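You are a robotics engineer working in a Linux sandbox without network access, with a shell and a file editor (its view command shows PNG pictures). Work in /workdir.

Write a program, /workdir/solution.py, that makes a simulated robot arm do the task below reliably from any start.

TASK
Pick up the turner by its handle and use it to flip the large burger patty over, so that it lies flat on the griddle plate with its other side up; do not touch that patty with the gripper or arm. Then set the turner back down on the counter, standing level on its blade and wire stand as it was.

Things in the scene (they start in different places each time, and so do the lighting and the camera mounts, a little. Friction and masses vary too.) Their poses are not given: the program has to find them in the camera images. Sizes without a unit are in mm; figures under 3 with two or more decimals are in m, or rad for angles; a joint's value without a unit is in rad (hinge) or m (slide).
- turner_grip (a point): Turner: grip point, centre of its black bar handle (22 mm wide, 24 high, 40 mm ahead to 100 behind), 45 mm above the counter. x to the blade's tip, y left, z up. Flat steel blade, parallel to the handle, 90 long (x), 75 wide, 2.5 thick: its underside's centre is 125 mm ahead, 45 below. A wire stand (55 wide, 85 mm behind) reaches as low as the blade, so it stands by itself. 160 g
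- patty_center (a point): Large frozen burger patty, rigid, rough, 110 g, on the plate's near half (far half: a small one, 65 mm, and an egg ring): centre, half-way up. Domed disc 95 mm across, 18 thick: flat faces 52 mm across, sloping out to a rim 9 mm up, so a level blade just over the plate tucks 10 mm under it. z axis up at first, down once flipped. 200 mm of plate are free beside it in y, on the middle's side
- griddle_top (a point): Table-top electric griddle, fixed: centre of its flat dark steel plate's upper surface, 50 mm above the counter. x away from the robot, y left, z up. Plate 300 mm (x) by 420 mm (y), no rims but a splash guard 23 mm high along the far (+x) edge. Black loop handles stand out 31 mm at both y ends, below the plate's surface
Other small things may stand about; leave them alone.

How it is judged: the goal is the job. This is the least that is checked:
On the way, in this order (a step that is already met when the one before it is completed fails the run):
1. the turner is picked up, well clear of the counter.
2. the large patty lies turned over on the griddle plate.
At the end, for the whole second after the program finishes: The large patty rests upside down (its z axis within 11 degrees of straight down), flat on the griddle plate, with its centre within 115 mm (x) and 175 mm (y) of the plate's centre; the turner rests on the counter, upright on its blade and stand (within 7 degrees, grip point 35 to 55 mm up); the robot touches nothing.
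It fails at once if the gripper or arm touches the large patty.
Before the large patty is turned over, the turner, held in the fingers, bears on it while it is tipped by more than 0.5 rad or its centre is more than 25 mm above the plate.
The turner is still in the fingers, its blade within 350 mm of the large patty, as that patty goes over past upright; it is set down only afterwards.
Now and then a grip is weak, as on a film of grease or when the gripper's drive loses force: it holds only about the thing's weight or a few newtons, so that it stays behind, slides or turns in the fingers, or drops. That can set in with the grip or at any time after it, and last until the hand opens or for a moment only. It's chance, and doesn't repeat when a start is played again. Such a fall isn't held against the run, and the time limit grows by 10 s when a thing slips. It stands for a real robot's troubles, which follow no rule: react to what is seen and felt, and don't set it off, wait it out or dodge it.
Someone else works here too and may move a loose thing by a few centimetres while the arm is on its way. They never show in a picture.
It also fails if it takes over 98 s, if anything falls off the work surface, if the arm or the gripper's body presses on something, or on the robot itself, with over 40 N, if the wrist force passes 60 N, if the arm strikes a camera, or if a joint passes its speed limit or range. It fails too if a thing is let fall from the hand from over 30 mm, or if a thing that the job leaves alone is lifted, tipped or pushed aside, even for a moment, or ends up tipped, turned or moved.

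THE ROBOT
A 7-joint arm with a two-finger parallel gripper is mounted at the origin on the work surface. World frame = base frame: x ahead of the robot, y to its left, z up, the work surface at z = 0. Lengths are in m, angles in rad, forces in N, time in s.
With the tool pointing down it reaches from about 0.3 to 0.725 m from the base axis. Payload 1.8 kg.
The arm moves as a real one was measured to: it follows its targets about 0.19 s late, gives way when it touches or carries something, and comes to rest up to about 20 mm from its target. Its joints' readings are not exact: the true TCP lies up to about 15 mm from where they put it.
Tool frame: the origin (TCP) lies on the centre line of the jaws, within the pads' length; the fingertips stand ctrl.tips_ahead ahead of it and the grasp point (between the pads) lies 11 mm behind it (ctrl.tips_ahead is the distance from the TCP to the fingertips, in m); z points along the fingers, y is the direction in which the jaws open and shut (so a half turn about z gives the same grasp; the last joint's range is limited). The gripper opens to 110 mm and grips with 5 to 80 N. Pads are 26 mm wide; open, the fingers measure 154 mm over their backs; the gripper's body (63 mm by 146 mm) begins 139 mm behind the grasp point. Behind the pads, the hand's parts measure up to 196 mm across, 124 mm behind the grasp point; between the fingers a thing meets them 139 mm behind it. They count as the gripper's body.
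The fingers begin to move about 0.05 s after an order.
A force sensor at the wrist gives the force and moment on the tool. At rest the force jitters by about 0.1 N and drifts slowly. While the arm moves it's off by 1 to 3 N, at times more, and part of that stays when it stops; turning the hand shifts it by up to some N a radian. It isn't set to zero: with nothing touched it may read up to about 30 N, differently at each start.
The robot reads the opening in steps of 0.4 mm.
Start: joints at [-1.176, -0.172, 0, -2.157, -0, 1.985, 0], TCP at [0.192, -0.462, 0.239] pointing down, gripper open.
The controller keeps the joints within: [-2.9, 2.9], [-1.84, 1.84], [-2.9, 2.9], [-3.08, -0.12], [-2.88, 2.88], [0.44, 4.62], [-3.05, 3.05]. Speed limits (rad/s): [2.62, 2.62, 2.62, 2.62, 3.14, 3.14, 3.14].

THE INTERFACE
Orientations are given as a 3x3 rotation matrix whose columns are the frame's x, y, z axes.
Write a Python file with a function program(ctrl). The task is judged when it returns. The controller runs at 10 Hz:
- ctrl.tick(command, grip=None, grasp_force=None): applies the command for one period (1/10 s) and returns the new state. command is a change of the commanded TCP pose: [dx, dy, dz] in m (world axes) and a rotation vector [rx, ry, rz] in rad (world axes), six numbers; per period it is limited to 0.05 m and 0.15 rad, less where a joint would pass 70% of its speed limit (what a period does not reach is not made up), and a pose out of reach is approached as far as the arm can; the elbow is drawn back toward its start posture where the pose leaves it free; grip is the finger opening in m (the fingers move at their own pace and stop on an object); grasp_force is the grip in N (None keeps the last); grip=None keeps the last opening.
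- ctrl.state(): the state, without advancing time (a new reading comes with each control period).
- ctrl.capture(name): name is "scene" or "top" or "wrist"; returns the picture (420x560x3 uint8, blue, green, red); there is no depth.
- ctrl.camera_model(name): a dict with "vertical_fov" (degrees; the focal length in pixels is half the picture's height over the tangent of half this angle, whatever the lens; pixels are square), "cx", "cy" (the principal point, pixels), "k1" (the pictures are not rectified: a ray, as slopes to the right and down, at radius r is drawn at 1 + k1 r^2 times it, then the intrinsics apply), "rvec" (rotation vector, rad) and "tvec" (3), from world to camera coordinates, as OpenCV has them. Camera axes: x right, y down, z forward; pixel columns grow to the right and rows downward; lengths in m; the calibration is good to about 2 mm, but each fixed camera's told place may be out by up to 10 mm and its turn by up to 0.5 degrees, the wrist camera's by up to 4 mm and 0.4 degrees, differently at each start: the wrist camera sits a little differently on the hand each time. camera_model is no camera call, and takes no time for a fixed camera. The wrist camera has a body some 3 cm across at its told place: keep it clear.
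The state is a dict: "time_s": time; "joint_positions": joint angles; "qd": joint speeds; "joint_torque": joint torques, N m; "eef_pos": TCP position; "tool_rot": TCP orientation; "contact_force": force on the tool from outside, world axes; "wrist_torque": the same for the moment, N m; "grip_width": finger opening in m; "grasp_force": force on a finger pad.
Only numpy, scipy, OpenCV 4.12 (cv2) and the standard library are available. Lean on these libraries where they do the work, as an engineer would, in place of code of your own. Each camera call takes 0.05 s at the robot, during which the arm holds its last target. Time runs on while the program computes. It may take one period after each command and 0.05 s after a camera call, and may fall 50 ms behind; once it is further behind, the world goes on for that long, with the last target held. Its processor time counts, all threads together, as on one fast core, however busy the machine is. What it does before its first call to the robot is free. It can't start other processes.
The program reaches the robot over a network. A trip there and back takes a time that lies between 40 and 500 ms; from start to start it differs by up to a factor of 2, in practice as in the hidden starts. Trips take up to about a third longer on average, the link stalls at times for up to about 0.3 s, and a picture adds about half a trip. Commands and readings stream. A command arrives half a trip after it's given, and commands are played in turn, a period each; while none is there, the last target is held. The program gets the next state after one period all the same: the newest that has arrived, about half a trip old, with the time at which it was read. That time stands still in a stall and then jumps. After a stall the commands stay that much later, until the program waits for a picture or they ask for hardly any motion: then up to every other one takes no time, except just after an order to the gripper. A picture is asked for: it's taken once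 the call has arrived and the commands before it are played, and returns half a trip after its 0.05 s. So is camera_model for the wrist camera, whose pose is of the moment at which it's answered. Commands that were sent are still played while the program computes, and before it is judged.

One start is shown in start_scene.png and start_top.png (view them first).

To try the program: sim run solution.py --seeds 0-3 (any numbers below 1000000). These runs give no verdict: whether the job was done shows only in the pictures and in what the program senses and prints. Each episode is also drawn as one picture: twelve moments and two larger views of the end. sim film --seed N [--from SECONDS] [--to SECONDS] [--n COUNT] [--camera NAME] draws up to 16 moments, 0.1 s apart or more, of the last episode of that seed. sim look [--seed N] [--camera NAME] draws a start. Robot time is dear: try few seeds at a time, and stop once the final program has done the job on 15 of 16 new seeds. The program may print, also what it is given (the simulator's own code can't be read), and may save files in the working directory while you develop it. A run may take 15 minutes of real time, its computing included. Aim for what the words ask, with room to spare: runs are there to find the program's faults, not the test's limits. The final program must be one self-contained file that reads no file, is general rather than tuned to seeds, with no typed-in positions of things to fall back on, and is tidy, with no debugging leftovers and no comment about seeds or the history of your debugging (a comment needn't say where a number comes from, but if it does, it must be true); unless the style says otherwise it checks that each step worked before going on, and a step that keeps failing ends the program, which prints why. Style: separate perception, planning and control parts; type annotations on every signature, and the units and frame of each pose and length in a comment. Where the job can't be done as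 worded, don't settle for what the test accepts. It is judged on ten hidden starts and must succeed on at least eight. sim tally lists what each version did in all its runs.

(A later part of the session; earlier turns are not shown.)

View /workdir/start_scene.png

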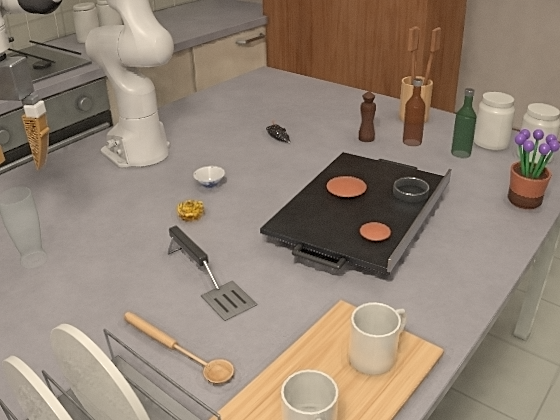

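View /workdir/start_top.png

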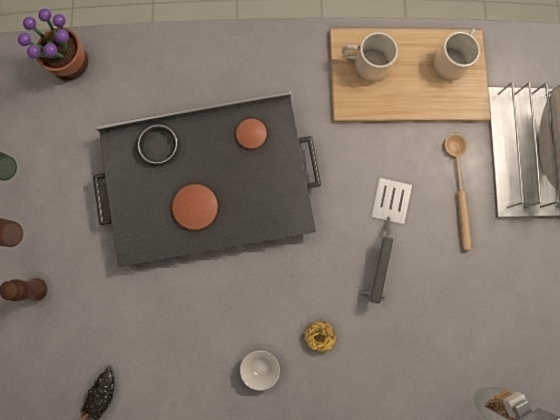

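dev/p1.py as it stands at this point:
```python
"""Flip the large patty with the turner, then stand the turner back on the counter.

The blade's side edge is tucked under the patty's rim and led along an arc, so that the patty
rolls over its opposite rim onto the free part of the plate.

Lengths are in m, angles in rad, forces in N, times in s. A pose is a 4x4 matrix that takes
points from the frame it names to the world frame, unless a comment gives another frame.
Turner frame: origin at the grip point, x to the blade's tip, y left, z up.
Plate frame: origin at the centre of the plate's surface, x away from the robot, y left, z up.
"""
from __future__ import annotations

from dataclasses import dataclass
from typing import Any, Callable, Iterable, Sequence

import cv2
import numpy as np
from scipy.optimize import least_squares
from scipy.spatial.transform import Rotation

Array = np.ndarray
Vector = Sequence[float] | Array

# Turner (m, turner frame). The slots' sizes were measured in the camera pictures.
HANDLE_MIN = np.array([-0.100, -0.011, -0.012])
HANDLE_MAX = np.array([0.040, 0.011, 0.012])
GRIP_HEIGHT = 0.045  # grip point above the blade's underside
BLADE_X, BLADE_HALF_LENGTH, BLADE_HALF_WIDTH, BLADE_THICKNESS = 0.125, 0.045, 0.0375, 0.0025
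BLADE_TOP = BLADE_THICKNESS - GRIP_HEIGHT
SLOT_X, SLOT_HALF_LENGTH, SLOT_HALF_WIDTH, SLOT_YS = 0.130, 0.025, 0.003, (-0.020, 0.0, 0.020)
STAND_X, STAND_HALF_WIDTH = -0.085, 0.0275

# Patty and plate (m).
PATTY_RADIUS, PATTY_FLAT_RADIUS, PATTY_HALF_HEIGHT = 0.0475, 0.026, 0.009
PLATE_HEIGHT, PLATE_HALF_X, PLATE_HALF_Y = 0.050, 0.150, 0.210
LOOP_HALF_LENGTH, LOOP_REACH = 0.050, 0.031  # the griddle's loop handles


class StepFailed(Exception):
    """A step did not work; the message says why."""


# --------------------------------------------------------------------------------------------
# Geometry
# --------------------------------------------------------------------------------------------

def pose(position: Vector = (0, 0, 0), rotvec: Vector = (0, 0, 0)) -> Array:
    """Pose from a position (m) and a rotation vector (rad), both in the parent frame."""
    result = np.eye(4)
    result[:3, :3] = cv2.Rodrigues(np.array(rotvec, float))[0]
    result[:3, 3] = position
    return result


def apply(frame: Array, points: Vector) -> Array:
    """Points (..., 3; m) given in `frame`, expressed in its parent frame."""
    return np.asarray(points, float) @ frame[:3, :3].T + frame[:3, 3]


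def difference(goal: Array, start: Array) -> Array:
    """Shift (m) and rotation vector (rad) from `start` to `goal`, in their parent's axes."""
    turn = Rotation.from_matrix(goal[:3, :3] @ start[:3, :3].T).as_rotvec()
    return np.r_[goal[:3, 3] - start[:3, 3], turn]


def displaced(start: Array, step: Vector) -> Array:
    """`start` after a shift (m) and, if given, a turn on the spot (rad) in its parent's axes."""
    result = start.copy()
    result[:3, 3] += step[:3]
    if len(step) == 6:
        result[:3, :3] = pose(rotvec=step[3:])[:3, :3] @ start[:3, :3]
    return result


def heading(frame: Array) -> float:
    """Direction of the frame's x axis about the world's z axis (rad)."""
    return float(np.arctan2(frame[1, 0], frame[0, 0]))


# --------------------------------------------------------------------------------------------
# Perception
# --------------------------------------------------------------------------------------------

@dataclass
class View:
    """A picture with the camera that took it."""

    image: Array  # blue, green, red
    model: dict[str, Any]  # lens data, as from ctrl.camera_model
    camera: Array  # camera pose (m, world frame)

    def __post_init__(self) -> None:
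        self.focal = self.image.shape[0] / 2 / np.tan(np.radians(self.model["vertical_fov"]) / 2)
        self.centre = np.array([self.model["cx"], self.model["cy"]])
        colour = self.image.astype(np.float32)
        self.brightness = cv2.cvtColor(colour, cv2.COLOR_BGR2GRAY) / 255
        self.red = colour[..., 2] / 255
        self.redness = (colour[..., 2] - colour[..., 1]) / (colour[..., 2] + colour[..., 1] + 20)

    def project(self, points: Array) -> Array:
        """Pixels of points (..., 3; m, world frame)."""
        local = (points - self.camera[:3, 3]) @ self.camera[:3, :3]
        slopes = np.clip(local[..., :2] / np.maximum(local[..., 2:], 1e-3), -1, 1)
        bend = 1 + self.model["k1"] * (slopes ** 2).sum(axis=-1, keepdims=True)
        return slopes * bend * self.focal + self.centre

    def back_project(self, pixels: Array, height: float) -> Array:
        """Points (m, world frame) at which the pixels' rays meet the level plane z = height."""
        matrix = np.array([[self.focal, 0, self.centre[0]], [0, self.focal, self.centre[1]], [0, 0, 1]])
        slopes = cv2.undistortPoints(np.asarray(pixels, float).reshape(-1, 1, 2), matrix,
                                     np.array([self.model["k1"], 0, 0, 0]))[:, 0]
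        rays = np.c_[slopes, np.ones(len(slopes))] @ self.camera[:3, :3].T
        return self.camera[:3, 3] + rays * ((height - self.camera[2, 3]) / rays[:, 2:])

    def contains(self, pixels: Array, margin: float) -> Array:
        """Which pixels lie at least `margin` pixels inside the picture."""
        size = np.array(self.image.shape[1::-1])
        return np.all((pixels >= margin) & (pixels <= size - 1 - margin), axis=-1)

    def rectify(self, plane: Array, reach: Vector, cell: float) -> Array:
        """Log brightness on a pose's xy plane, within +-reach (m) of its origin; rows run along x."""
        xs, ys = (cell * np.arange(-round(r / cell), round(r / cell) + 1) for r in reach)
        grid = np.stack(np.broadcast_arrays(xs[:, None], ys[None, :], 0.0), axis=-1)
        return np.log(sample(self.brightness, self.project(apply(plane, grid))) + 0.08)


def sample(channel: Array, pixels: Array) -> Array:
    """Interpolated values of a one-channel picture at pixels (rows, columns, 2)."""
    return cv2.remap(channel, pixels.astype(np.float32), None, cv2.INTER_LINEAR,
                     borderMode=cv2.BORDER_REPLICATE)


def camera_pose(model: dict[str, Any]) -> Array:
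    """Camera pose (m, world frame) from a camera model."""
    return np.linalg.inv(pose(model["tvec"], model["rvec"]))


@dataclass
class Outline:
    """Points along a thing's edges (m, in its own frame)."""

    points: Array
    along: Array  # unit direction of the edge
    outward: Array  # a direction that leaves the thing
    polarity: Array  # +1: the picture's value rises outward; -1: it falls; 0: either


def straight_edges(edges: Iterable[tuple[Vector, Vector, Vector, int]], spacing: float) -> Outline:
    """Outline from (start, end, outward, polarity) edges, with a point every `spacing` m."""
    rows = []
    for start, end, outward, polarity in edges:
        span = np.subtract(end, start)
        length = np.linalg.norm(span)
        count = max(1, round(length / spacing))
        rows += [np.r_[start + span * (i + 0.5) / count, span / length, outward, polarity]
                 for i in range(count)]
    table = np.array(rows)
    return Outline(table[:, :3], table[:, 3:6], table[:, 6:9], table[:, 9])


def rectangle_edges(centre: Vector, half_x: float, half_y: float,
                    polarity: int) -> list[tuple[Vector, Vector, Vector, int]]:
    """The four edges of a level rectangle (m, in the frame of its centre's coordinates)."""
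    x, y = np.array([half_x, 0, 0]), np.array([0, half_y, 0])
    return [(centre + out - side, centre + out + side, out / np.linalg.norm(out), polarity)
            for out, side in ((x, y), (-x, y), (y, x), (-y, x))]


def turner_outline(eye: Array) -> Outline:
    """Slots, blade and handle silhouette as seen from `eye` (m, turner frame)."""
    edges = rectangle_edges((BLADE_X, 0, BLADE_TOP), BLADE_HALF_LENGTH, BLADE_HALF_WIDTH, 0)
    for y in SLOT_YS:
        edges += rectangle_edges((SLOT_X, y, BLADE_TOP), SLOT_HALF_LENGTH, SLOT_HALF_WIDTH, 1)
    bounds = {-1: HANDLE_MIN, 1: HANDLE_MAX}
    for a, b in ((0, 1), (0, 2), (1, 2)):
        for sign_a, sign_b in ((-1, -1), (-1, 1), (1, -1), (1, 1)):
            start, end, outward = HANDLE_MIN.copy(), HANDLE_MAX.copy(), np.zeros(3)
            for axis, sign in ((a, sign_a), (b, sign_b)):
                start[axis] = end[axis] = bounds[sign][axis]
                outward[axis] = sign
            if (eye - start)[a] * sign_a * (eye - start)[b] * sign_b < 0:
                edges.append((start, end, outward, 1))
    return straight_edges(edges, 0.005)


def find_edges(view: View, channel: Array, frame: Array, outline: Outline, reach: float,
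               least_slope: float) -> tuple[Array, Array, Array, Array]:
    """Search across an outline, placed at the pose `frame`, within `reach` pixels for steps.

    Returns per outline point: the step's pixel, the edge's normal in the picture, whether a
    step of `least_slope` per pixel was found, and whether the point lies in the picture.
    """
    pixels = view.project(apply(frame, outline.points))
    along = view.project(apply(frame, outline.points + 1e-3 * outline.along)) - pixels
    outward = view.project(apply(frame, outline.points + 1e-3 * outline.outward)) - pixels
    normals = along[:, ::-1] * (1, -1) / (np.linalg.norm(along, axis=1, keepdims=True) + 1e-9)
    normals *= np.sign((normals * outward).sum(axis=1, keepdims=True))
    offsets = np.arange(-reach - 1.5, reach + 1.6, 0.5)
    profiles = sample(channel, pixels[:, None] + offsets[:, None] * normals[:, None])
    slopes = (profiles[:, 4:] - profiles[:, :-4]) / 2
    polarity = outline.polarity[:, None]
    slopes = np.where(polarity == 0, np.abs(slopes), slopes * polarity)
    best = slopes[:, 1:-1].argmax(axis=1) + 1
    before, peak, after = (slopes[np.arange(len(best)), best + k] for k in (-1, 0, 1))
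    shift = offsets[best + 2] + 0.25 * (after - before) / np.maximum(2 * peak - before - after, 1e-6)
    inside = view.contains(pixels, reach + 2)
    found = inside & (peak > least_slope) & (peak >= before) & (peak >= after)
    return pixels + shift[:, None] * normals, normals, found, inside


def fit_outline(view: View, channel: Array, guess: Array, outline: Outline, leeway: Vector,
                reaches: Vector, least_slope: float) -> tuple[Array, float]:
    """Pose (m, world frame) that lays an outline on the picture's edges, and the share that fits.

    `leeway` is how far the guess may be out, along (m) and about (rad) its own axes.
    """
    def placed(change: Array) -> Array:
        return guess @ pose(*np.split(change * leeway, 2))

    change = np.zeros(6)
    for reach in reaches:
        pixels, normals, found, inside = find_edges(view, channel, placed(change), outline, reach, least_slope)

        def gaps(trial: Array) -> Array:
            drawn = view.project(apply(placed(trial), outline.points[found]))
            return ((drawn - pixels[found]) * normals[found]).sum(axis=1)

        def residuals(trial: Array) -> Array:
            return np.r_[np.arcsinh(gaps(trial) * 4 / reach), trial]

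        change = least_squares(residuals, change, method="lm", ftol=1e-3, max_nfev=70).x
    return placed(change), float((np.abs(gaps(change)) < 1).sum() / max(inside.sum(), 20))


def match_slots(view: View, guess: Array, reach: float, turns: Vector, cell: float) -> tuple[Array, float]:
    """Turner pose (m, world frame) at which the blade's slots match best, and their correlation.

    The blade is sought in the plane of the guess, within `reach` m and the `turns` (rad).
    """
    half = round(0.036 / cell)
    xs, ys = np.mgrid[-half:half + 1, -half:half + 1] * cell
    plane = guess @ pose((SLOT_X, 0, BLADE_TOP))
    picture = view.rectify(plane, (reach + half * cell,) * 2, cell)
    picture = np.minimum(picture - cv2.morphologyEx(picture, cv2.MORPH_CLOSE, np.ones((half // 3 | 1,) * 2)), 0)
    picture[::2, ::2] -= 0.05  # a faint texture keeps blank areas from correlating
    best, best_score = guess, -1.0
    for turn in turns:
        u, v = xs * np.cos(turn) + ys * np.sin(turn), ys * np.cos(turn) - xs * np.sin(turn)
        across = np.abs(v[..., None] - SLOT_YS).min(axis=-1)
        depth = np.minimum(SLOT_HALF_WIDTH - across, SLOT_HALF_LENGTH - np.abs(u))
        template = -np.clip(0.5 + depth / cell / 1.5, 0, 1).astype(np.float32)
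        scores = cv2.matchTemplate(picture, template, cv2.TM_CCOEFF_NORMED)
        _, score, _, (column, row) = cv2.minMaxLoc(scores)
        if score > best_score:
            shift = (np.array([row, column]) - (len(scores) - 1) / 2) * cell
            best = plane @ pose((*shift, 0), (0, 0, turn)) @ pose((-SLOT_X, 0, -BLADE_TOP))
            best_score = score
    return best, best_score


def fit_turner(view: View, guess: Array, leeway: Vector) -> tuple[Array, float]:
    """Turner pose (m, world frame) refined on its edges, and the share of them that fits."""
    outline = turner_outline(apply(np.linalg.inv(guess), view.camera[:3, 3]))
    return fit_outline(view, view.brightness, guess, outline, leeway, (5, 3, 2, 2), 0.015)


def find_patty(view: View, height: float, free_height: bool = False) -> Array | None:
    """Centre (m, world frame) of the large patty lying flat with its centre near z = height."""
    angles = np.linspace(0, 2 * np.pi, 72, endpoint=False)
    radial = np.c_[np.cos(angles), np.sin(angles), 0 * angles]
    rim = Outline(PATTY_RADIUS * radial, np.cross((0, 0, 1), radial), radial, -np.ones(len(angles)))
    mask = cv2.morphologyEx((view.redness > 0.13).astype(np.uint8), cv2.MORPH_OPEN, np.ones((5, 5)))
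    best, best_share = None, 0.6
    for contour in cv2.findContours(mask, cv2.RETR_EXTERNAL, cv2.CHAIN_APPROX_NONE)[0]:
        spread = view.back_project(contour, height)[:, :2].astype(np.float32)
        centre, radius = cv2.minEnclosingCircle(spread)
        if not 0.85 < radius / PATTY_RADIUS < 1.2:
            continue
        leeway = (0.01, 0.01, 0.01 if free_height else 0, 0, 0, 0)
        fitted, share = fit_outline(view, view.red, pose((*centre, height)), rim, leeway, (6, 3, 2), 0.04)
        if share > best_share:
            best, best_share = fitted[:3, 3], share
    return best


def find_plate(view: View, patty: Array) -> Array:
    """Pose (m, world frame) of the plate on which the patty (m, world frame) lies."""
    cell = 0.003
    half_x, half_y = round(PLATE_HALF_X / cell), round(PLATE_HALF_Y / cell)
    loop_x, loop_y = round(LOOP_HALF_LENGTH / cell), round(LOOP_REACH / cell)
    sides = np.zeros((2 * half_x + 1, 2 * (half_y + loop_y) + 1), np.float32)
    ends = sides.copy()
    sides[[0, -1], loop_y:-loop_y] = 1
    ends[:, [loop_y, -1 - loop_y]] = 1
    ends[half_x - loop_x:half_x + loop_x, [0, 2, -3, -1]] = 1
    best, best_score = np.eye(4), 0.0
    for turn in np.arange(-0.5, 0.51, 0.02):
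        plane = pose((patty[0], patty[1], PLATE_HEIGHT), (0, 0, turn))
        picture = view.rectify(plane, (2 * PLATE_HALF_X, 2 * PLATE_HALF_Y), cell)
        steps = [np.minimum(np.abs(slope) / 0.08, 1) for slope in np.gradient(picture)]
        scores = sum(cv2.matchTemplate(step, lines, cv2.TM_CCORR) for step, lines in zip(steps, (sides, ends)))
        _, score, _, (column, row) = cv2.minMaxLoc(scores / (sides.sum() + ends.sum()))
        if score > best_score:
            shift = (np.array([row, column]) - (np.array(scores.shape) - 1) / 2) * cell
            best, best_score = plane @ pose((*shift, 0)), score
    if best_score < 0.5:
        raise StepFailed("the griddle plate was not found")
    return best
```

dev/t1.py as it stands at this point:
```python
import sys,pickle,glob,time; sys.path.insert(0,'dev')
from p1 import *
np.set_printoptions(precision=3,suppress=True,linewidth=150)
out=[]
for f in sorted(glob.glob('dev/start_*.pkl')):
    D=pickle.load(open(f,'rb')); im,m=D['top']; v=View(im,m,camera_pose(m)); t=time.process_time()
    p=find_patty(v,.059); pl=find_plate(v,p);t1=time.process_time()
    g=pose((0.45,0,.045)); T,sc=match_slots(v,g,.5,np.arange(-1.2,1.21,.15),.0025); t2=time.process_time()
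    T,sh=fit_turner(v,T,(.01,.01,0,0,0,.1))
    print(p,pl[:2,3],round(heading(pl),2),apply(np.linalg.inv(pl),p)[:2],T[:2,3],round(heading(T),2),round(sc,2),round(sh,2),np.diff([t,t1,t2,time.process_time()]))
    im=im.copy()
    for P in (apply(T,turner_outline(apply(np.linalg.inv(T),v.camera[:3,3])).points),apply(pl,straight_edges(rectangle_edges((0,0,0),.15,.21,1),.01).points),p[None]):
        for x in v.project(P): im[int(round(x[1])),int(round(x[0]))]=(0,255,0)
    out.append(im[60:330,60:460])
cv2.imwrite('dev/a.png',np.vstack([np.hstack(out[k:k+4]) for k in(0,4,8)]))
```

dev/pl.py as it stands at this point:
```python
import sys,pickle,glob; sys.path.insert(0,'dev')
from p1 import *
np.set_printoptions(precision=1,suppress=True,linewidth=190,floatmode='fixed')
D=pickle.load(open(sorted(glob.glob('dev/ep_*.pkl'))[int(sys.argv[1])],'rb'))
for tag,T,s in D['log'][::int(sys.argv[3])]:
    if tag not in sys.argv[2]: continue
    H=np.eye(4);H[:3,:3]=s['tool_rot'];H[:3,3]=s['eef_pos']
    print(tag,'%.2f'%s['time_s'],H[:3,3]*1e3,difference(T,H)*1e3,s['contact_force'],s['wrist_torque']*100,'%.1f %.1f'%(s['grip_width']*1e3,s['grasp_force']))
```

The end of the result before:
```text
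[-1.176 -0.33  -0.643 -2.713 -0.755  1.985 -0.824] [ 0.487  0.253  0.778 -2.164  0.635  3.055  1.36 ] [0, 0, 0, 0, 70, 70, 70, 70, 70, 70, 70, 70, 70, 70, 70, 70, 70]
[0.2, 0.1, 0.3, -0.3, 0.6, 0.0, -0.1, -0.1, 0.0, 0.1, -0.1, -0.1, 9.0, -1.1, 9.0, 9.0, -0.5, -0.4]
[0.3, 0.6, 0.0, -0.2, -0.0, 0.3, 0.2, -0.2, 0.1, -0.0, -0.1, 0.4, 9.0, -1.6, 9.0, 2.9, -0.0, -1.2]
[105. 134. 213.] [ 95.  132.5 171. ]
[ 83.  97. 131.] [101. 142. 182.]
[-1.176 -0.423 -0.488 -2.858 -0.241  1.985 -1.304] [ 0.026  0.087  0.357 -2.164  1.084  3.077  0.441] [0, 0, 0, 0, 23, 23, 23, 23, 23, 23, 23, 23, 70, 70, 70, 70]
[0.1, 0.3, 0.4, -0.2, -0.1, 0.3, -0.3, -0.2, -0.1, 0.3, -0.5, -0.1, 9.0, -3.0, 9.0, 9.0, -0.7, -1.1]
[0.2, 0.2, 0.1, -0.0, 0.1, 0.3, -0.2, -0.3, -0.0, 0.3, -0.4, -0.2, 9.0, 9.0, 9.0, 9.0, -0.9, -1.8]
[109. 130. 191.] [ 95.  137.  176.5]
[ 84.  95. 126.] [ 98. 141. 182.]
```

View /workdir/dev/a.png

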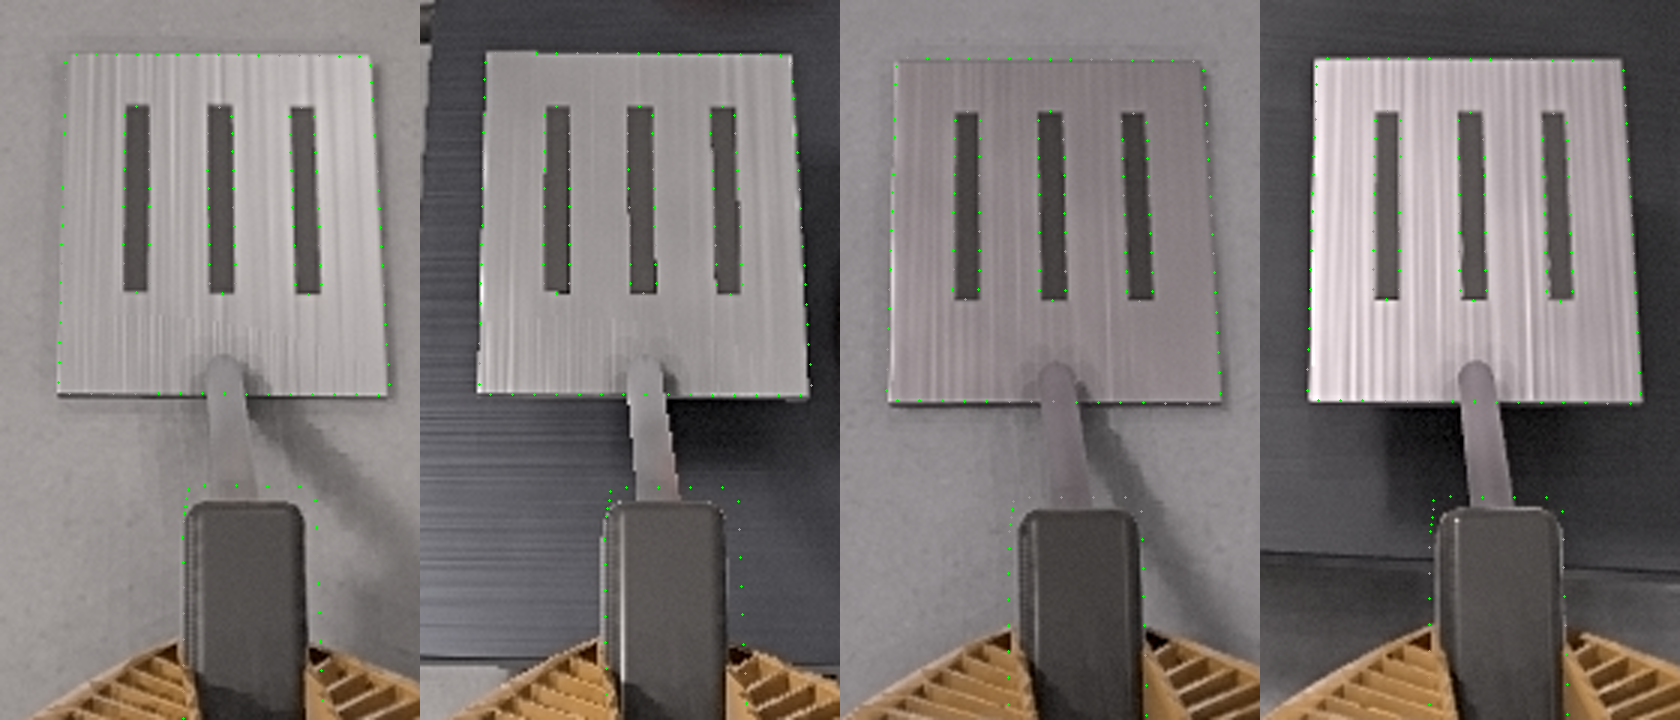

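```bash
cd /workdir; python3 - <<'E'
s=open('dev/p1.py').read()
s=s.replace("from dataclasses import dataclass\nfrom typing import Any, Callable, Iterable, Sequence","from dataclasses import dataclass\nfrom typing import Any, Iterable, Sequence")
s=s.replace("from __future__ import annotations\n\n","")
s=s.replace("import numpy as np\n","import numpy as np\nfrom numpy.linalg import inv, norm\n")
s=s.replace("np.linalg.inv(","inv(").replace("np.linalg.norm(","norm(")
s=s.replace("""# Turner (m, turner frame). The slots' sizes were measured in the camera pictures.
HANDLE_MIN = np.array([-0.100, -0.011, -0.012])
HANDLE_MAX = np.array([0.040, 0.011, 0.012])
""","""# Turner (m, turner frame). The slots and the handle's bevel were measured in camera pictures.
HANDLE_BEVEL = np.array([0.0015, 0.0008, 0.0008])  # how much smaller than its box the handle looks
HANDLE_MIN = np.array([-0.100, -0.011, -0.012]) + HANDLE_BEVEL
HANDLE_MAX = np.array([0.040, 0.011, 0.012]) - HANDLE_BEVEL
""")
s=s.replace("STAND_X, STAND_HALF_WIDTH = -0.085, 0.0275","STAND_X = -0.085")
s=s.replace('''class StepFailed(Exception):
    """A step did not work; the message says why."""
''','''class StepFailed(Exception):
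    """A step did not work; the message says why."""


class GripFailed(StepFailed):
    """The turner is not held as it was grasped: the grip is weak, or it slid, turned or fell."""
''')
s=s.replace('''

# --------------------------------------------------------------------------------------------
# Perception''','''

def pitch(frame: Array) -> float:
    """How far the frame's x axis points below the level (rad)."""
    return float(-np.arcsin(frame[2, 0]))


def pitched(frame: Array, angle: float, pivot: Vector = (0, 0, 0)) -> Array:
    """`frame` turned by `angle` (rad) about its y axis through `pivot` (m, in `frame`)."""
    return frame @ pose(pivot, (0, angle, 0)) @ pose(np.negative(pivot))


# --------------------------------------------------------------------------------------------
# Perception''')
s=s.replace("""        self.red = colour[..., 2] / 255
        self.redness = (colour[..., 2] - colour[..., 1]) / (colour[..., 2] + colour[..., 1] + 20)
""","""        blue, green, self.red = cv2.split(colour / 255)
        self.meat = self.red - green - np.abs(green - blue)  # positive for red, not for orange or grey
""")
i=s.index("    def back_project");j=s.index("    def contains");s=s[:i]+s[j:]
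s=s.replace('''    def rectify(self, plane: Array, reach: Vector, cell: float) -> Array:
        """Log brightness on a pose's xy plane, within +-reach (m) of its origin; rows run along x."""''','''    def rectify(self, channel: Array, plane: Array, reach: Vector, cell: float) -> Array:
        """A channel on a pose's xy plane, within +-reach (m) of its origin; rows run along x."""''')
s=s.replace("return np.log(sample(self.brightness, self.project(apply(plane, grid))) + 0.08)","return sample(channel, self.project(apply(plane, grid)))")
s=s.replace("        blue, green, self.red","        self.log_brightness = np.log(self.brightness + 0.08)\n        blue, green, self.red")
s=s.replace("view.rectify(plane,","view.rectify(view.log_brightness, plane,")
s=s.replace('''def camera_pose(''','''def best_match(scores: Array, cell: float) -> tuple[Array, float]:
    """Shift (m, in the rectified plane) from the middle of a score map to its peak, and the peak."""
    _, score, _, (column, row) = cv2.minMaxLoc(scores)
    return np.r_[(np.array([row, column]) - (np.array(scores.shape) - 1) / 2) * cell, 0], score


def camera_pose(''')
s=s.replace('''        scores = cv2.matchTemplate(picture, template, cv2.TM_CCOEFF_NORMED)
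        _, score, _, (column, row) = cv2.minMaxLoc(scores)
        if score > best_score:
            shift = (np.array([row, column]) - (len(scores) - 1) / 2) * cell
            best = plane @ pose((*shift, 0), (0, 0, turn))''','''        shift, score = best_match(cv2.matchTemplate(picture, template, cv2.TM_CCOEFF_NORMED), cell)
        if score > best_score:
            best = plane @ pose(shift, (0, 0, turn))''')
s=s.replace('''        _, score, _, (column, row) = cv2.minMaxLoc(scores / (sides.sum() + ends.sum()))
        if score > best_score:
            shift = (np.array([row, column]) - (np.array(scores.shape) - 1) / 2) * cell
            best, best_score = plane @ pose((*shift, 0)), score''','''        shift, score = best_match(scores / (sides.sum() + ends.sum()), cell)
        if score > best_score:
            best, best_score = plane @ pose(shift), score''')
i=s.index("def find_patty");j=s.index("def find_plate")
s=s[:i]+'''def field_centre(view: View, height: float) -> Array:
    """Point (m, world frame) at which the camera's axis meets the level plane z = height."""
    eye, axis = view.camera[:3, 3], view.camera[:3, 2]
    return eye + axis * (height - eye[2]) / axis[2]


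def spot_turner(view: View) -> Array:
    """Rough pose (m, world frame) of the turner, taken as level, from the overhead camera."""
    middle = pose(field_centre(view, GRIP_HEIGHT))
    turner, score = match_slots(view, middle, 0.55, np.arange(-1.5, 1.51, 0.15), 0.0025)
    if score < LEAST_SLOT_MATCH:
        raise StepFailed("the turner is not to be seen from above with its blade up")
    return fit_turner(view, turner, (0.01, 0.01, 0, 0, 0, 0.1))[0]


def find_resting_turner(view: View, guess: Array, may_lean: bool) -> Array:
    """Pose (m, world frame) of the turner near `guess`, from the wrist camera.

    With `may_lean` its blade may lie on something, so that it leans back on its stand.
    """
    leeway = (0.01, 0.01, 0.01, 0.1 * may_lean, 0.1 * may_lean, 0.1)
    best, best_share = None, 0.5
    for angle in np.arange(0, -0.55, -0.1) if may_lean else [0]:
        leaning = pitched(guess, angle, (STAND_X, 0, -GRIP_HEIGHT))
        turner, score = match_slots(view, leaning, 0.06, np.arange(-0.4, 0.41, 0.1), 0.0015)
        if score > LEAST_SLOT_MATCH:
            turner, share = fit_turner(view, turner, leeway)
            if share > best_share:
                best, best_share = turner, share
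    if best is None:
        raise StepFailed("the wrist camera does not find the turner where it should be")
    return best


def blade_shift(view: View, turner: Array) -> float:
    """How far (m) the blade appears from where the turner's pose (m, world frame) puts it."""
    seen, score = match_slots(view, turner, 0.015, [0], 0.001)
    return float(norm(seen[:3, 3] - turner[:3, 3])) if score > LEAST_SLOT_MATCH else np.inf


def find_slipped_turner(view: View, grasped: Array) -> Array | None:
    """Pose (m, world frame) of a turner that has turned in the jaws from the pose `grasped`."""
    best, best_share = None, 0.45
    for angle in np.arange(-0.3, 1.01, 0.08):
        turner, score = match_slots(view, pitched(grasped, angle), 0.015, [0], 0.0015)
        if score > LEAST_SLOT_MATCH:
            turner, share = fit_turner(view, turner, (0.005, 0.002, 0.005, 0.01, 0.05, 0.01))
            if share > best_share:
                best, best_share = turner, share
    return best


def find_patty(view: View, near: Array, reach: float, height_leeway: float) -> Array:
    """Centre (m, world frame) of the large patty, lying flat within `reach` m of the point `near`."""
    cell = 0.003
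    half = round(1.3 * PATTY_RADIUS / cell)
    radii = np.hypot(*np.mgrid[-half:half + 1, -half:half + 1]) * cell / PATTY_RADIUS
    template = ((radii < 1) * 1.0 - ((radii > 1.1) & (radii < 1.3)) * 2.0).astype(np.float32)
    picture = view.rectify(view.meat, pose(near), (reach + half * cell,) * 2, cell)
    scores = cv2.matchTemplate(np.clip(picture / 0.05 - 0.4, 0, 1), template, cv2.TM_CCORR)
    shift, score = best_match(scores / (radii < 1).sum(), cell)

    angles = np.linspace(0, 2 * np.pi, 72, endpoint=False)
    radial = np.c_[np.cos(angles), np.sin(angles), np.zeros(len(angles))]
    rim = Outline(PATTY_RADIUS * radial, np.cross((0, 0, 1), radial), radial, -np.ones(len(angles)))
    leeway = (0.01, 0.01, height_leeway, 0, 0, 0)
    patty, share = fit_outline(view, view.red, pose(near + shift), rim, leeway, (7, 3, 2), 0.03)
    if score < 0.35 or share < 0.5:
        raise StepFailed("the large patty is not to be seen lying flat")
    return patty[:3, 3]


def redness(view: View, patty: Array) -> float:
    """How red the upper face of the patty (m, world frame) is; its browned side is far less so."""
    return float(np.median(view.rectify(view.meat, pose(patty), (PATTY_FLAT_RADIUS,) * 2, 0.002)))


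'''+s[j:]
s=s.replace('''@dataclass
class View:''','''LEAST_SLOT_MATCH = 0.65  # correlation from which the blade's slots count as seen


@dataclass
class View:''')
s=s.replace("# Perception\n# --------------------------------------------------------------------------------------------\n\nLEAST","# Perception\n# --------------------------------------------------------------------------------------------\n\nLEAST")
s+='''
# --------------------------------------------------------------------------------------------
# Planning
# --------------------------------------------------------------------------------------------

HAND_LEAN = 0.40  # rad; the fingers point forward by this much, so the wrist camera sees the blade
GRASP_DEPTH = 0.013  # m; TCP beyond the handle's centre, along the fingers
BLADE_ROLL = 0.10  # rad; the edge that goes under the patty is the lowest part of the turner
CARRY_HEIGHT = 0.105  # m; the blade above the counter while it travels
TUCK = 0.017  # m; the edge past the rim: more than there is room for, so the patty is nudged
LANDING_X = -0.055  # m, plate frame; clear of both the near edge and the far half
FLIP_DISTANCE = 0.107  # m; how far the patty's centre travels as it rolls over


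def grasp_pose(turner: Array) -> Array:
    """TCP pose for grasping a turner at the given pose (both m, world frame)."""
    lean = HAND_LEAN + min(pitch(turner), 0)
    return turner @ pose(rotvec=(0, -lean, 0)) @ np.diag([1.0, -1, -1, 1]) @ pose((0, 0, GRASP_DEPTH))


@dataclass
class FlipPlan:
    """The way the patty is to roll: toward the plate's middle, sideways to the blade."""

    side: float  # +1: to the turner's left; -1: to its right
    yaw: float  # the turner's heading (rad, world frame)

    @property
    def direction(self) -> Array:
        """Unit vector (world frame) in which the patty rolls."""
        return self.side * np.array([-np.sin(self.yaw), np.cos(self.yaw), 0])

    def turner_pose(self, patty: Array, gap: float, height: float) -> Array:
        """Turner pose with its edge `gap` m short of the patty's rim and `height` m above the plate.

        `patty` is the patty's centre; it and the result are in m, world frame.
        """
        edge = patty - (PATTY_RADIUS + gap) * self.direction + (0, 0, height - PATTY_HALF_HEIGHT)
        return (pose(edge, (0, 0, self.yaw)) @ pose(rotvec=(-self.side * BLADE_ROLL, 0, 0))
                @ pose((-BLADE_X, -self.side * BLADE_HALF_WIDTH, GRIP_HEIGHT)))

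    def overlap(self, patty: Array, turner: Array) -> float:
        """How far (m) the edge is past the rim, from the patty's centre and the turner's pose (world frame)."""
        return float(PATTY_RADIUS + BLADE_HALF_WIDTH - self.side * apply(inv(turner), patty)[1])

    def lever_shift(self, tilt: float) -> Array:
        """Shift (m, world frame) of the tucked edge that tips the patty by `tilt` (rad).

        The patty rocks on its flat face's far edge, then on its far rim. The edge presses on
        a little, so that it cannot slide out. Points are complex: forward + up * 1j (m).
        """
        tucked = complex(0.013 - PATTY_RADIUS, 0.0035)
        foot, rim = complex(PATTY_FLAT_RADIUS, 0), complex(PATTY_RADIUS, PATTY_HALF_HEIGHT)
        rocked = min(tilt, np.angle(rim - foot))
        edge, rim = (foot + (point - foot) * np.exp(-1j * rocked) for point in (tucked, rim))
        shift = rim + (edge - rim) * np.exp(-1j * (tilt - rocked)) - tucked + 0.005 * tilt
        return shift.real * self.direction + (0, 0, shift.imag)


def plan_flip(plate: Array, patty: Array) -> FlipPlan:
    """Plan for a plate pose and a patty centre (both m, world frame)."""
    x, y, _ = apply(inv(plate), patty)
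    side = -1.0 if y > 0 else 1.0
    slant = np.clip((LANDING_X - x) / FLIP_DISTANCE, 0, 0.3)
    return FlipPlan(side, heading(plate) - side * slant)


def eased(count: int) -> Array:
    """`count` shares of a move, up to 1, that start and stop gently."""
    shares = np.linspace(0, 1, count + 1)[1:]
    return shares ** 2 * (3 - 2 * shares)


def path(start: Array, end: Array, speed: float, arch: bool = False) -> list[Array]:
    """One pose per period from `start` to `end` (m, world frame) at a mean `speed` (m/s).

    With `arch` the path rises early or sinks late.
    """
    step = difference(end, start)
    duration = max(norm(step[:3]) / speed, norm(step[3:]) / 0.6)
    poses = []
    for share in eased(round(duration / PERIOD) + 3):
        part = step * share
        if arch:
            part[2] = step[2] * (share ** 2 if step[2] < 0 else 1 - (1 - share) ** 2)
        poses.append(displaced(start, part))
    return poses


# --------------------------------------------------------------------------------------------
# Control
# --------------------------------------------------------------------------------------------

OPENING = 0.080  # m; between the fingers while they pass the handle
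GRIP_FORCE = 70.0  # N
FORCE_LIMIT = 20.0  # N; a move stops when the force on the hand changes by this much


class Robot:
    """The arm, its gripper and the cameras. Poses are of the TCP (m, world frame, as read)."""

    def __init__(self, ctrl: Any) -> None:
        self.ctrl = ctrl
        asked = self.time
        self.wrist_model = ctrl.camera_model("wrist")
        self.lag = int(np.clip(round((self.time - asked + 0.3) / PERIOD), 5, 8))  # periods
        self.wrist_mount = inv(self.hand) @ camera_pose(self.wrist_model)  # m, tool frame
        self.goals = [self.hand] * self.lag  # the latest intended poses, oldest first
        self.trims = [np.zeros(6)] * self.lag  # what was added to each (m, rad; world axes)
        self.gripping = False

    @property
    def time(self) -> float:
        return self.ctrl.state()["time_s"]

    @property
    def hand(self) -> Array:
        state = self.ctrl.state()
        result = pose(state["eef_pos"])
        result[:3, :3] = state["tool_rot"]
        return result

    @property
    def goal(self) -> Array:
        return self.goals[-1]

    @property
    def force(self) -> Array:
        """Force on the hand (N, world axes), with the sensor's unknown offset."""
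        return np.array(self.ctrl.state()["contact_force"])

    @property
    def has_handle(self) -> bool:
        return 0.015 < self.ctrl.state()["grip_width"] < 0.028

    @property
    def grips_firmly(self) -> bool:
        return self.ctrl.state()["grasp_force"] > 0.6 * GRIP_FORCE

    def look(self, camera: str) -> View:
        """Picture from a camera; for the wrist camera the arm must be at rest."""
        image = self.ctrl.capture(camera)
        self.goals, self.trims = [self.goal] * self.lag, [self.trims[-1]] * self.lag
        if camera == "wrist":
            return View(image, self.wrist_model, self.hand @ self.wrist_mount)
        model = self.ctrl.camera_model(camera)
        return View(image, model, camera_pose(model))

    def step(self, goal: Array, servo: bool = False, grip: float | None = None,
             grip_force: float | None = None) -> None:
        """Command one period. With `servo` the target is trimmed until the arm is truly at the goal."""
        trim = self.trims[-1]
        if servo:
            on_its_way = trim - self.trims[0]
            trim = trim + 0.3 * (difference(self.goals[0], self.hand) - on_its_way)
            trim = np.clip(trim, -MAX_TRIM, MAX_TRIM)
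        command = difference(displaced(goal, trim), displaced(self.goal, self.trims[-1]))
        self.ctrl.tick(command, grip=grip, grasp_force=grip_force)
        self.goals, self.trims = self.goals[1:] + [goal], self.trims[1:] + [trim]
        if self.gripping and not self.has_handle:
            self.gripping = False
            raise GripFailed("the turner is out of the fingers")

    def follow(self, poses: Iterable[Array], servo: bool = False) -> None:
        """Command a pose per period; on meeting an obstacle, back off and fail."""
        free = self.force
        for goal in poses:
            self.step(goal, servo)
            if norm(self.force - free) > FORCE_LIMIT:
                for earlier in path(self.goal, self.hand, 0.3):
                    self.step(earlier)
                raise StepFailed("the hand ran into something")

    def travel(self, end: Array, speed: float, arch: bool = False) -> None:
        """Move freely to a pose at a mean speed (m/s); the arm is still arriving on return."""
        self.follow(path(self.goal, end, speed, arch))

    def rest(self) -> None:
        """Wait until a picture asked for now finds the arm at rest."""
        self.follow([self.goal] * 4)

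    def settle(self, tolerance: float) -> None:
        """Trim until the hand is within `tolerance` (m) of its goal, or nearly two seconds have passed."""
        self.follow([self.goal] * self.lag)
        for _ in range(16):
            error = difference(self.goal, self.hand)
            if max(norm(error[:3]), norm(error[3:]) * BLADE_X) < tolerance:
                break
            self.step(self.goal, servo=True)

    def lower_until_touch(self, depth: float, speed: float, force: float) -> bool:
        """Sink by at most `depth` (m) at `speed` (m/s) until something pushes back with `force` (N)."""
        free, start = self.force[2], self.goal
        pushes = []
        for count in range(1, round(depth / speed / PERIOD) + self.lag):
            self.step(displaced(start, (0, 0, -min(count * speed * PERIOD, depth))))
            pushes.append(self.force[2] - free)
            if len(pushes) > self.lag and min(pushes[-2:]) > force:
                return True
            if len(pushes) <= 3:
                free += pushes[-1] / (len(pushes) + 1)
        return False

    def close(self) -> None:
        """Grip the handle."""
        for _ in range(self.lag + 3):
            self.step(self.goal, grip=0.0, grip_force=GRIP_FORCE)
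        self.gripping = True

    def open(self) -> None:
        """Let go, and wait until the fingers are clear of the handle."""
        self.gripping = False
        for _ in range(20):
            self.step(self.goal, grip=OPENING)
            if self.ctrl.state()["grip_width"] > 0.035:
                return
        raise StepFailed("the fingers do not open")


# --------------------------------------------------------------------------------------------
# The job
# --------------------------------------------------------------------------------------------

MAX_FAILURES = 6


class Job:
    """The steps of the task and what is known of the scene (m, world frame)."""

    def __init__(self, robot: Robot) -> None:
        self.robot = robot
        view = robot.look("top")
        self.patty = find_patty(view, field_centre(view, PLATE_HEIGHT + PATTY_HALF_HEIGHT), 0.5, 0)
        self.plate = find_plate(view, self.patty)
        self.turner = spot_turner(view)  # its pose when last seen out of the hand
        self.home = self.turner  # the level pose at which it is set down
        self.held = np.eye(4)  # its pose in the tool frame while it is gripped
        self.raw_redness: float | None = None  # of the patty's first side, in the wrist camera
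        self.fallen = False  # the turner was lost and may lie anywhere
        self.grip_is_good = False
        self.levered = False  # the patty may have gone over since it was last seen
        self.flipped = False

    def hand_for(self, turner: Array) -> Array:
        """TCP pose that gives the held turner a pose (both m, world frame)."""
        return turner @ inv(self.held)

    def rise(self, height: float) -> None:
        """Move straight up until the TCP is at least `height` (m) above the counter."""
        if height > self.robot.goal[2, 3] + 0.005:
            self.robot.travel(displaced(self.robot.goal, (0, 0, height - self.robot.goal[2, 3])), 0.15)

    def look_at_blade(self) -> View:
        """Wrist picture, after checking that the turner is held as it was grasped."""
        self.robot.rest()
        view = self.robot.look("wrist")
        if not self.robot.grips_firmly:
            raise GripFailed("the grip has lost its force")
        if blade_shift(view, self.robot.hand @ self.held) > 0.005:
            raise GripFailed("the turner has moved in the fingers")
        return view

    def pick_up(self) -> None:
        """Grasp the turner by its handle and lift it."""
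        robot = self.robot
        robot.step(robot.goal, grip=OPENING)
        robot.travel(displaced(grasp_pose(self.turner), (0, 0, 0.11 if self.fallen else 0.075)), 0.22, arch=True)
        robot.rest()
        self.turner = find_resting_turner(robot.look("wrist"), self.turner, self.fallen)
        leaning = pitch(self.turner) < -0.08 or abs(self.turner[2, 1]) > 0.08
        for _ in range(3):
            robot.travel(grasp_pose(self.turner), 0.08, arch=True)
            robot.settle(0.004)
            if leaning:
                break
            robot.rest()
            level = pose(self.turner[:3, 3], (0, 0, heading(self.turner)))
            self.turner = find_resting_turner(robot.look("wrist"), level, False)
            if norm(difference(grasp_pose(self.turner), robot.hand)[:3]) < 0.007:
                break
        else:
            raise StepFailed("the fingers could not be brought round the handle")
        robot.close()
        if not leaning:
            self.turner = find_resting_turner(robot.look("wrist"), self.turner, False)
        self.held = inv(robot.hand) @ self.turner
        if not self.fallen:
            self.home = self.turner
        self.fallen = False
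        if not leaning and not robot.grips_firmly:
            robot.open()
            raise StepFailed("the grip is weak from the start")
        self.rise(robot.goal[2, 3] + CARRY_HEIGHT)
        if leaning:
            raise GripFailed("the turner was picked up leaning and must be stood level first")
        self.look_at_blade()
        self.grip_is_good = True

    def see_patty(self, view: View, reach: float) -> None:
        """Update the patty's place and which of its sides is up from a wrist picture."""
        self.patty = find_patty(view, self.patty, reach, 0.01)
        colour = redness(view, self.patty)
        if self.raw_redness is None:
            self.raw_redness = colour
        self.flipped = self.levered and colour < 0.7 * self.raw_redness

    def place_blade(self) -> FlipPlan | None:
        """Bring the blade's edge down on the plate beside the patty; None if it is over already."""
        robot = self.robot
        hover = CARRY_HEIGHT - PLATE_HEIGHT
        plan = plan_flip(self.plate, self.patty)
        for _ in range(3):
            robot.travel(self.hand_for(plan.turner_pose(self.patty, 0.025, hover)), 0.18, arch=True)
            expected = self.patty
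            self.see_patty(self.look_at_blade(), 0.16)
            if self.flipped:
                return None
            side, plan = plan.side, plan_flip(self.plate, self.patty, plan.side)
            if plan.side == side and norm((self.patty - expected)[:2]) < 0.05:
                break
        robot.travel(self.hand_for(plan.turner_pose(self.patty, 0.018, 0.009)), 0.06, arch=True)
        robot.settle(0.002)
        self.see_patty(self.look_at_blade(), 0.06)
        if plan.overlap(self.patty, robot.hand @ self.held) > -0.004:
            raise StepFailed("the patty has been moved under the blade")
        if not robot.lower_until_touch(0.020, 0.006, 1.0):
            self.look_at_blade()
            raise StepFailed("the blade did not meet the plate")
        return plan

    def flip(self) -> None:
        """Tuck the blade under the patty, lever it over and check the outcome."""
        robot = self.robot
        plan = self.place_blade()
        if plan is None:
            return
        edge = (BLADE_X, plan.side * BLADE_HALF_WIDTH, -GRIP_HEIGHT)
        surface = apply(robot.hand @ self.held, edge)[2]
        self.patty[2] = surface + PATTY_HALF_HEIGHT
        robot.follow(path(robot.goal, self.hand_for(plan.turner_pose(self.patty, 0.010, 0.001)), 0.03))
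        robot.follow(path(robot.goal, self.hand_for(plan.turner_pose(self.patty, -TUCK, 0.001)), 0.02), servo=True)
        robot.settle(0.003)
        self.patty = find_patty(self.look_at_blade(), self.patty, 0.05, 0.003)
        if plan.overlap(self.patty, robot.hand @ self.held) < 0.005:
            raise StepFailed("the blade did not get under the patty")

        tucked = robot.goal
        self.levered = True
        robot.follow([displaced(tucked, plan.lever_shift(1.85 * share)) for share in eased(42)], servo=True)
        self.patty = self.patty + plan.direction * FLIP_DISTANCE / 2
        robot.travel(displaced(robot.goal, -0.03 * plan.direction + (0, 0, 0.01)), 0.06)
        robot.rest()
        self.see_patty(robot.look("wrist"), 0.16)
        if not self.flipped:
            raise StepFailed("the patty fell back on its first side")

    def measure_slip(self) -> None:
        """Update the turner's pose in the hand, as far as the wrist camera can see it."""
        self.robot.rest()
        view = self.robot.look("wrist")
        grasped = self.robot.hand @ self.held
        if blade_shift(view, grasped) > 0.005:
            turner = find_slipped_turner(view, grasped)
            if turner is not None:
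                self.held = inv(self.robot.hand) @ turner

    def set_down(self) -> None:
        """Stand the turner where it stood and let go of it."""
        robot = self.robot

        def standing() -> Array:
            """TCP pose (m, world frame) that stands the turner at home, or as level as the hand can."""
            excess = pitch(self.hand_for(self.home)) - pitch(grasp_pose(self.home))
            return self.hand_for(pitched(self.home, np.clip(excess, -0.2, 0.5) - excess))

        self.rise(grasp_pose(self.home)[2, 3] + CARRY_HEIGHT)
        if not self.grip_is_good:
            self.measure_slip()
        robot.travel(displaced(standing(), (0, 0, CARRY_HEIGHT)), 0.18, arch=True)
        self.measure_slip()
        robot.travel(displaced(standing(), (0, 0, 0.012)), 0.08, arch=True)
        robot.settle(0.003)
        if not robot.lower_until_touch(0.035, 0.012, 2.5):
            raise StepFailed("the turner did not meet the counter")
        robot.open()
        self.turner = self.home

    def withdraw(self) -> None:
        """Lift the open hand away and check that the turner stands level."""
        self.rise(self.robot.goal[2, 3] + 0.08)
        self.robot.rest()
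        self.turner = find_resting_turner(self.robot.look("wrist"), self.home, False)

    def search_turner(self) -> None:
        """Find the turner again from above after it was lost."""
        self.robot.open()
        self.rise(0.22)
        self.robot.rest()
        self.turner = spot_turner(self.robot.look("top"))

    def run(self) -> None:
        """Work through the steps; after a failure, carry on from whatever state things are in."""
        robot = self.robot
        lost = False
        for _ in range(MAX_FAILURES):
            try:
                if lost:
                    self.search_turner()
                    lost = False
                if robot.gripping and not self.grip_is_good and not self.flipped:
                    self.set_down()
                if not robot.gripping:
                    self.pick_up()
                if not self.flipped:
                    self.rise(grasp_pose(self.home)[2, 3] + CARRY_HEIGHT)
                    self.flip()
                self.set_down()
                self.withdraw()
                print(f"Done at {robot.time:.1f} s.")
                return
            except StepFailed as failure:
                print(f"At {robot.time:.1f} s: {failure}.")
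                if isinstance(failure, GripFailed):
                    self.grip_is_good = False
                    self.fallen = self.fallen or not robot.gripping
                lost = not robot.gripping
        raise StepFailed("too many steps failed")


def program(ctrl: Any) -> None:
    """Do the task; if a step keeps failing, stop and say why."""
    try:
        Job(Robot(ctrl)).run()
    except StepFailed as failure:
        print(f"Giving up: {failure}.")
'''
s=s.replace('''def plan_flip(plate: Array, patty: Array) -> FlipPlan:
    """Plan for a plate pose and a patty centre (both m, world frame)."""
    x, y, _ = apply(inv(plate), patty)
    side = -1.0 if y > 0 else 1.0
''','''def plan_flip(plate: Array, patty: Array, favoured_side: float = 0) -> FlipPlan:
    """Plan for a plate pose and a patty centre (both m, world frame).

    Near the plate's middle there is room on both sides, and the favoured side is kept.
    """
    x, y, _ = apply(inv(plate), patty)
    side = -1.0 if y > 0.02 * favoured_side else 1.0
''')
s=s.replace("OPENING = 0.080","MAX_TRIM = np.array([0.03, 0.03, 0.015, 0.08, 0.08, 0.08])  # m and rad, world axes\nOPENING = 0.080")
s=s.replace("# Turner (m, turner frame). The","PERIOD = 0.1  # s; one command\n\n# Turner (m, turner frame). The")
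open('solution.py','w').write(s)
E
cat > dev/hook.py <<'E'

import pickle as _pk, time as _tm, sys as _sys
np.set_printoptions(precision=4,suppress=True,linewidth=170)
_D={'shots':[],'log':[]}
def _tag():
    f=_sys._getframe(2);n=[]
    while f:
        if f.f_code.co_qualname.startswith('Job.') and f.f_code.co_name not in('run',): n.append(f.f_code.co_name)
        f=f.f_back
    return n[-1] if n else ''
_look,_step=Robot.look,Robot.step
def look(self,c):
    v=_look(self,c);_D['shots'].append((c,v.image,v.model,v.camera,self.hand,'%s %.1f'%(_tag(),self.time)));return v
def step(self,*a,**k):
    try:_step(self,*a,**k)
    finally:_D['log'].append((_tag(),self.goal,self.ctrl.state()))
Robot.look,Robot.step=look,step
def _trace(o,n,fmt=lambda r:r):
    f=getattr(o,n)
    def g(*a,**k):
        r=f(*a,**k);_N.append('%s=%s'%(n,fmt(r)));return r
    setattr(o,n,g)
_N=[]
class _G:
    def __getattr__(s,n):return globals()[n]
    def __setattr__(s,n,v):globals()[n]=v
_r=lambda r:'%.1f'%(r*1e3)
_trace(_G(),'blade_shift',_r);_trace(_G(),'redness',_r);_trace(FlipPlan,'overlap',_r)
_trace(_G(),'find_patty',lambda r:np.round(r*1e3))
_trace(_G(),'find_slipped_turner',lambda r:None if r is None else round(pitch(r),2))
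_prog=program
def program(ctrl):
    try:
        r=Robot(ctrl);j=Job(r);p0=apply(inv(j.plate),j.patty)
        try:j.run()
        except StepFailed as e:print('GIVE UP',e)
        print('lag',r.lag,'patty',p0[:2],'->',apply(inv(j.plate),j.patty)[:2],' '.join(_N).replace('blade_shift','bs').replace('find_patty','P'))
        print('force',sorted({round(s['grasp_force']/5)*5 for _,_,s in _D['log']}),'q4',min(s['joint_positions'][3] for _,_,s in _D['log']))
    finally:_pk.dump(_D,open(f'/workdir/dev/ep_{_tm.time_ns()}.pkl','wb'))
E
cat > dev/t1.py <<'E'
import sys,pickle,glob,time; sys.path.insert(0,'.')
from solution import *
np.set_printoptions(precision=3,suppress=True,linewidth=150)
for f in sorted(glob.glob('dev/start_*.pkl')):
    D=pickle.load(open(f,'rb')); im,m=D['top']; v=View(im,m,camera_pose(m))
    p=find_patty(v,field_centre(v,.059),.5,0);T=spot_turner(v);print(p,T[:2,3],heading(T),redness(v,p))
for f in sorted(glob.glob('dev/ep_*.pkl'))[:2]:
    D=pickle.load(open(f,'rb'))
    for k in (5,6,7,9,15):
        n,im,m,c,h,tag=D['shots'][k];v=View(im,m,c);p=find_patty(v,np.array([.62,.13,.065]),.16,.01);print(tag,p,redness(v,p))
E
python3 dev/t1.py && cat solution.py dev/hook.py > dev/x.py && sim run dev/x.py --seeds 4-7
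```

```text
[0.637 0.162 0.059] [ 0.555 -0.248] -0.1863918615023297 0.16405868530273438
[0.63  0.127 0.059] [ 0.505 -0.252] -0.26434726822410864 0.14511720836162567
[0.599 0.077 0.059] [ 0.497 -0.267] -0.11983295555871921 0.1227022260427475
[0.643 0.106 0.059] [ 0.534 -0.261] 0.060600126969369325 0.1350337117910385
[0.635 0.231 0.059] [ 0.551 -0.303] 0.3000929347292198 0.16598500311374664
[0.639 0.134 0.059] [ 0.477 -0.305] -0.032155057841212704 0.1801164448261261
[0.654 0.183 0.059] [ 0.508 -0.284] 0.1441219701028802 0.151244655251503
[0.607 0.089 0.059] [ 0.485 -0.298] -0.07939422164296846 0.12491575628519058
[0.598 0.089 0.059] [ 0.477 -0.317] -0.013148288197611836 0.12677313387393951
[0.641 0.034 0.059] [ 0.488 -0.297] 0.24573765810547277 0.156617671251297
[0.654 0.252 0.059] [ 0.52  -0.307] 0.002450889095810953 0.11887256056070328
[0.606 0.116 0.059] [ 0.51  -0.225] -0.18936815896620546 0.1275046169757843
carry [0.629 0.164 0.067] 0.19437801837921143
low [0.628 0.164 0.067] 0.19515161216259003
touch [0.627 0.165 0.066] 0.19393378496170044
tuck [0.627 0.164 0.066] 0.1953277587890625
arc [0.63  0.055 0.071] 0.07481620460748672
carry [0.605 0.08  0.076] 0.15337777137756348
low [0.605 0.082 0.076] 0.15294119715690613
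touch [0.604 0.083 0.076] 0.15300247073173523
tuck [0.603 0.086 0.077] 0.15282247960567474
arc [0.595 0.191 0.073] 0.07462085783481598
seed 4: ran (49.25 s, 0.46 s of it while the program computed)
  peaks (forces smoothed over 0.04 s; joint_speed as a share of its limit): {'wrist_N': 8.01, 'joint_speed': 0.39}
  printed:
    Done at 47.7 s.
    lag 6 patty [-0.06  -0.027] -> [-0.0566  0.0868] P=[643. 106.  59.] bs=1.0 bs=1.0 P=[659. 105.  72.] redness=171.9 bs=1.0 P=[658. 109.  71.] redness=184.3 overlap=-13.8 bs=1.0 P=[658. 111.  70.] overlap=16.3 P=[667. 218.  71.] redness=76.3 bs=1.0
    force [0, 70] q4 -2.684721122008274
seed 5: ran (44.33 s, 0.47 s of it while the program computed)
  peaks (forces smoothed over 0.04 s; joint_speed as a share of its limit): {'wrist_N': 6.83, 'joint_speed': 0.23}
  printed:
    Done at 42.9 s.
    lag 6 patty [-0.072 -0.024] -> [-0.0413  0.0828] P=[630. 127.  59.] bs=0.0 bs=0.0 P=[641. 125.  75.] redness=188.2 bs=0.0 P=[641. 128.  74.] redness=193.0 overlap=-18.2 bs=0.0 P=[640. 129.  73.] overlap=16.6 P=[671. 230.  75.] redness=82.4 bs=0.0
    force [0, 70] q4 -2.724108170503515
seed 6: ran (45.66 s, 0.49 s of it while the program computed)
  peaks (forces smoothed over 0.04 s; joint_speed as a share of its limit): {'wrist_N': 6.26, 'joint_speed': 0.24}
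  printed:
    Done at 44.2 s.
    lag 5 patty [-0.051  0.027] -> [-0.0652 -0.0762] P=[639. 134.  59.] bs=0.0 bs=0.0 P=[648. 139.  73.] redness=197.0 bs=0.0 P=[645. 140.  72.] redness=193.6 overlap=-19.9 bs=0.0 P=[644. 131.  72.] overlap=9.9 P=[621.  31.  74.] redness=66.7 bs=0.0
    force [0, 70] q4 -2.69581386015219
seed 7: ran (49.93 s, 0.46 s of it while the program computed)
  peaks (forces smoothed over 0.04 s; joint_speed as a share of its limit): {'wrist_N': 7.19, 'joint_speed': 0.35}
  printed:
    Done at 48.5 s.
    lag 5 patty [-0.069  0.075] -> [-0.051  -0.0224] P=[635. 231.  59.] bs=0.0 bs=0.0 P=[642. 239.  71.] redness=164.7 bs=0.0 P=[641. 241.  70.] redness=161.8 overlap=-18.4 bs=0.0 P=[640. 236.  72.] overlap=16.5 P=[641. 132.  73.] redness=69.5 bs=1.0
    force [0, 10, 70] q4 -2.615802083899264
seed 4 drawn, picture: /workdir/pics/film_20_4.png
seed 5 drawn, picture: /workdir/pics/film_20_5.png
seed 6 drawn, picture: /workdir/pics/film_20_6.png
seed 7 drawn, picture: /workdir/pics/film_20_7.png
4 run
```

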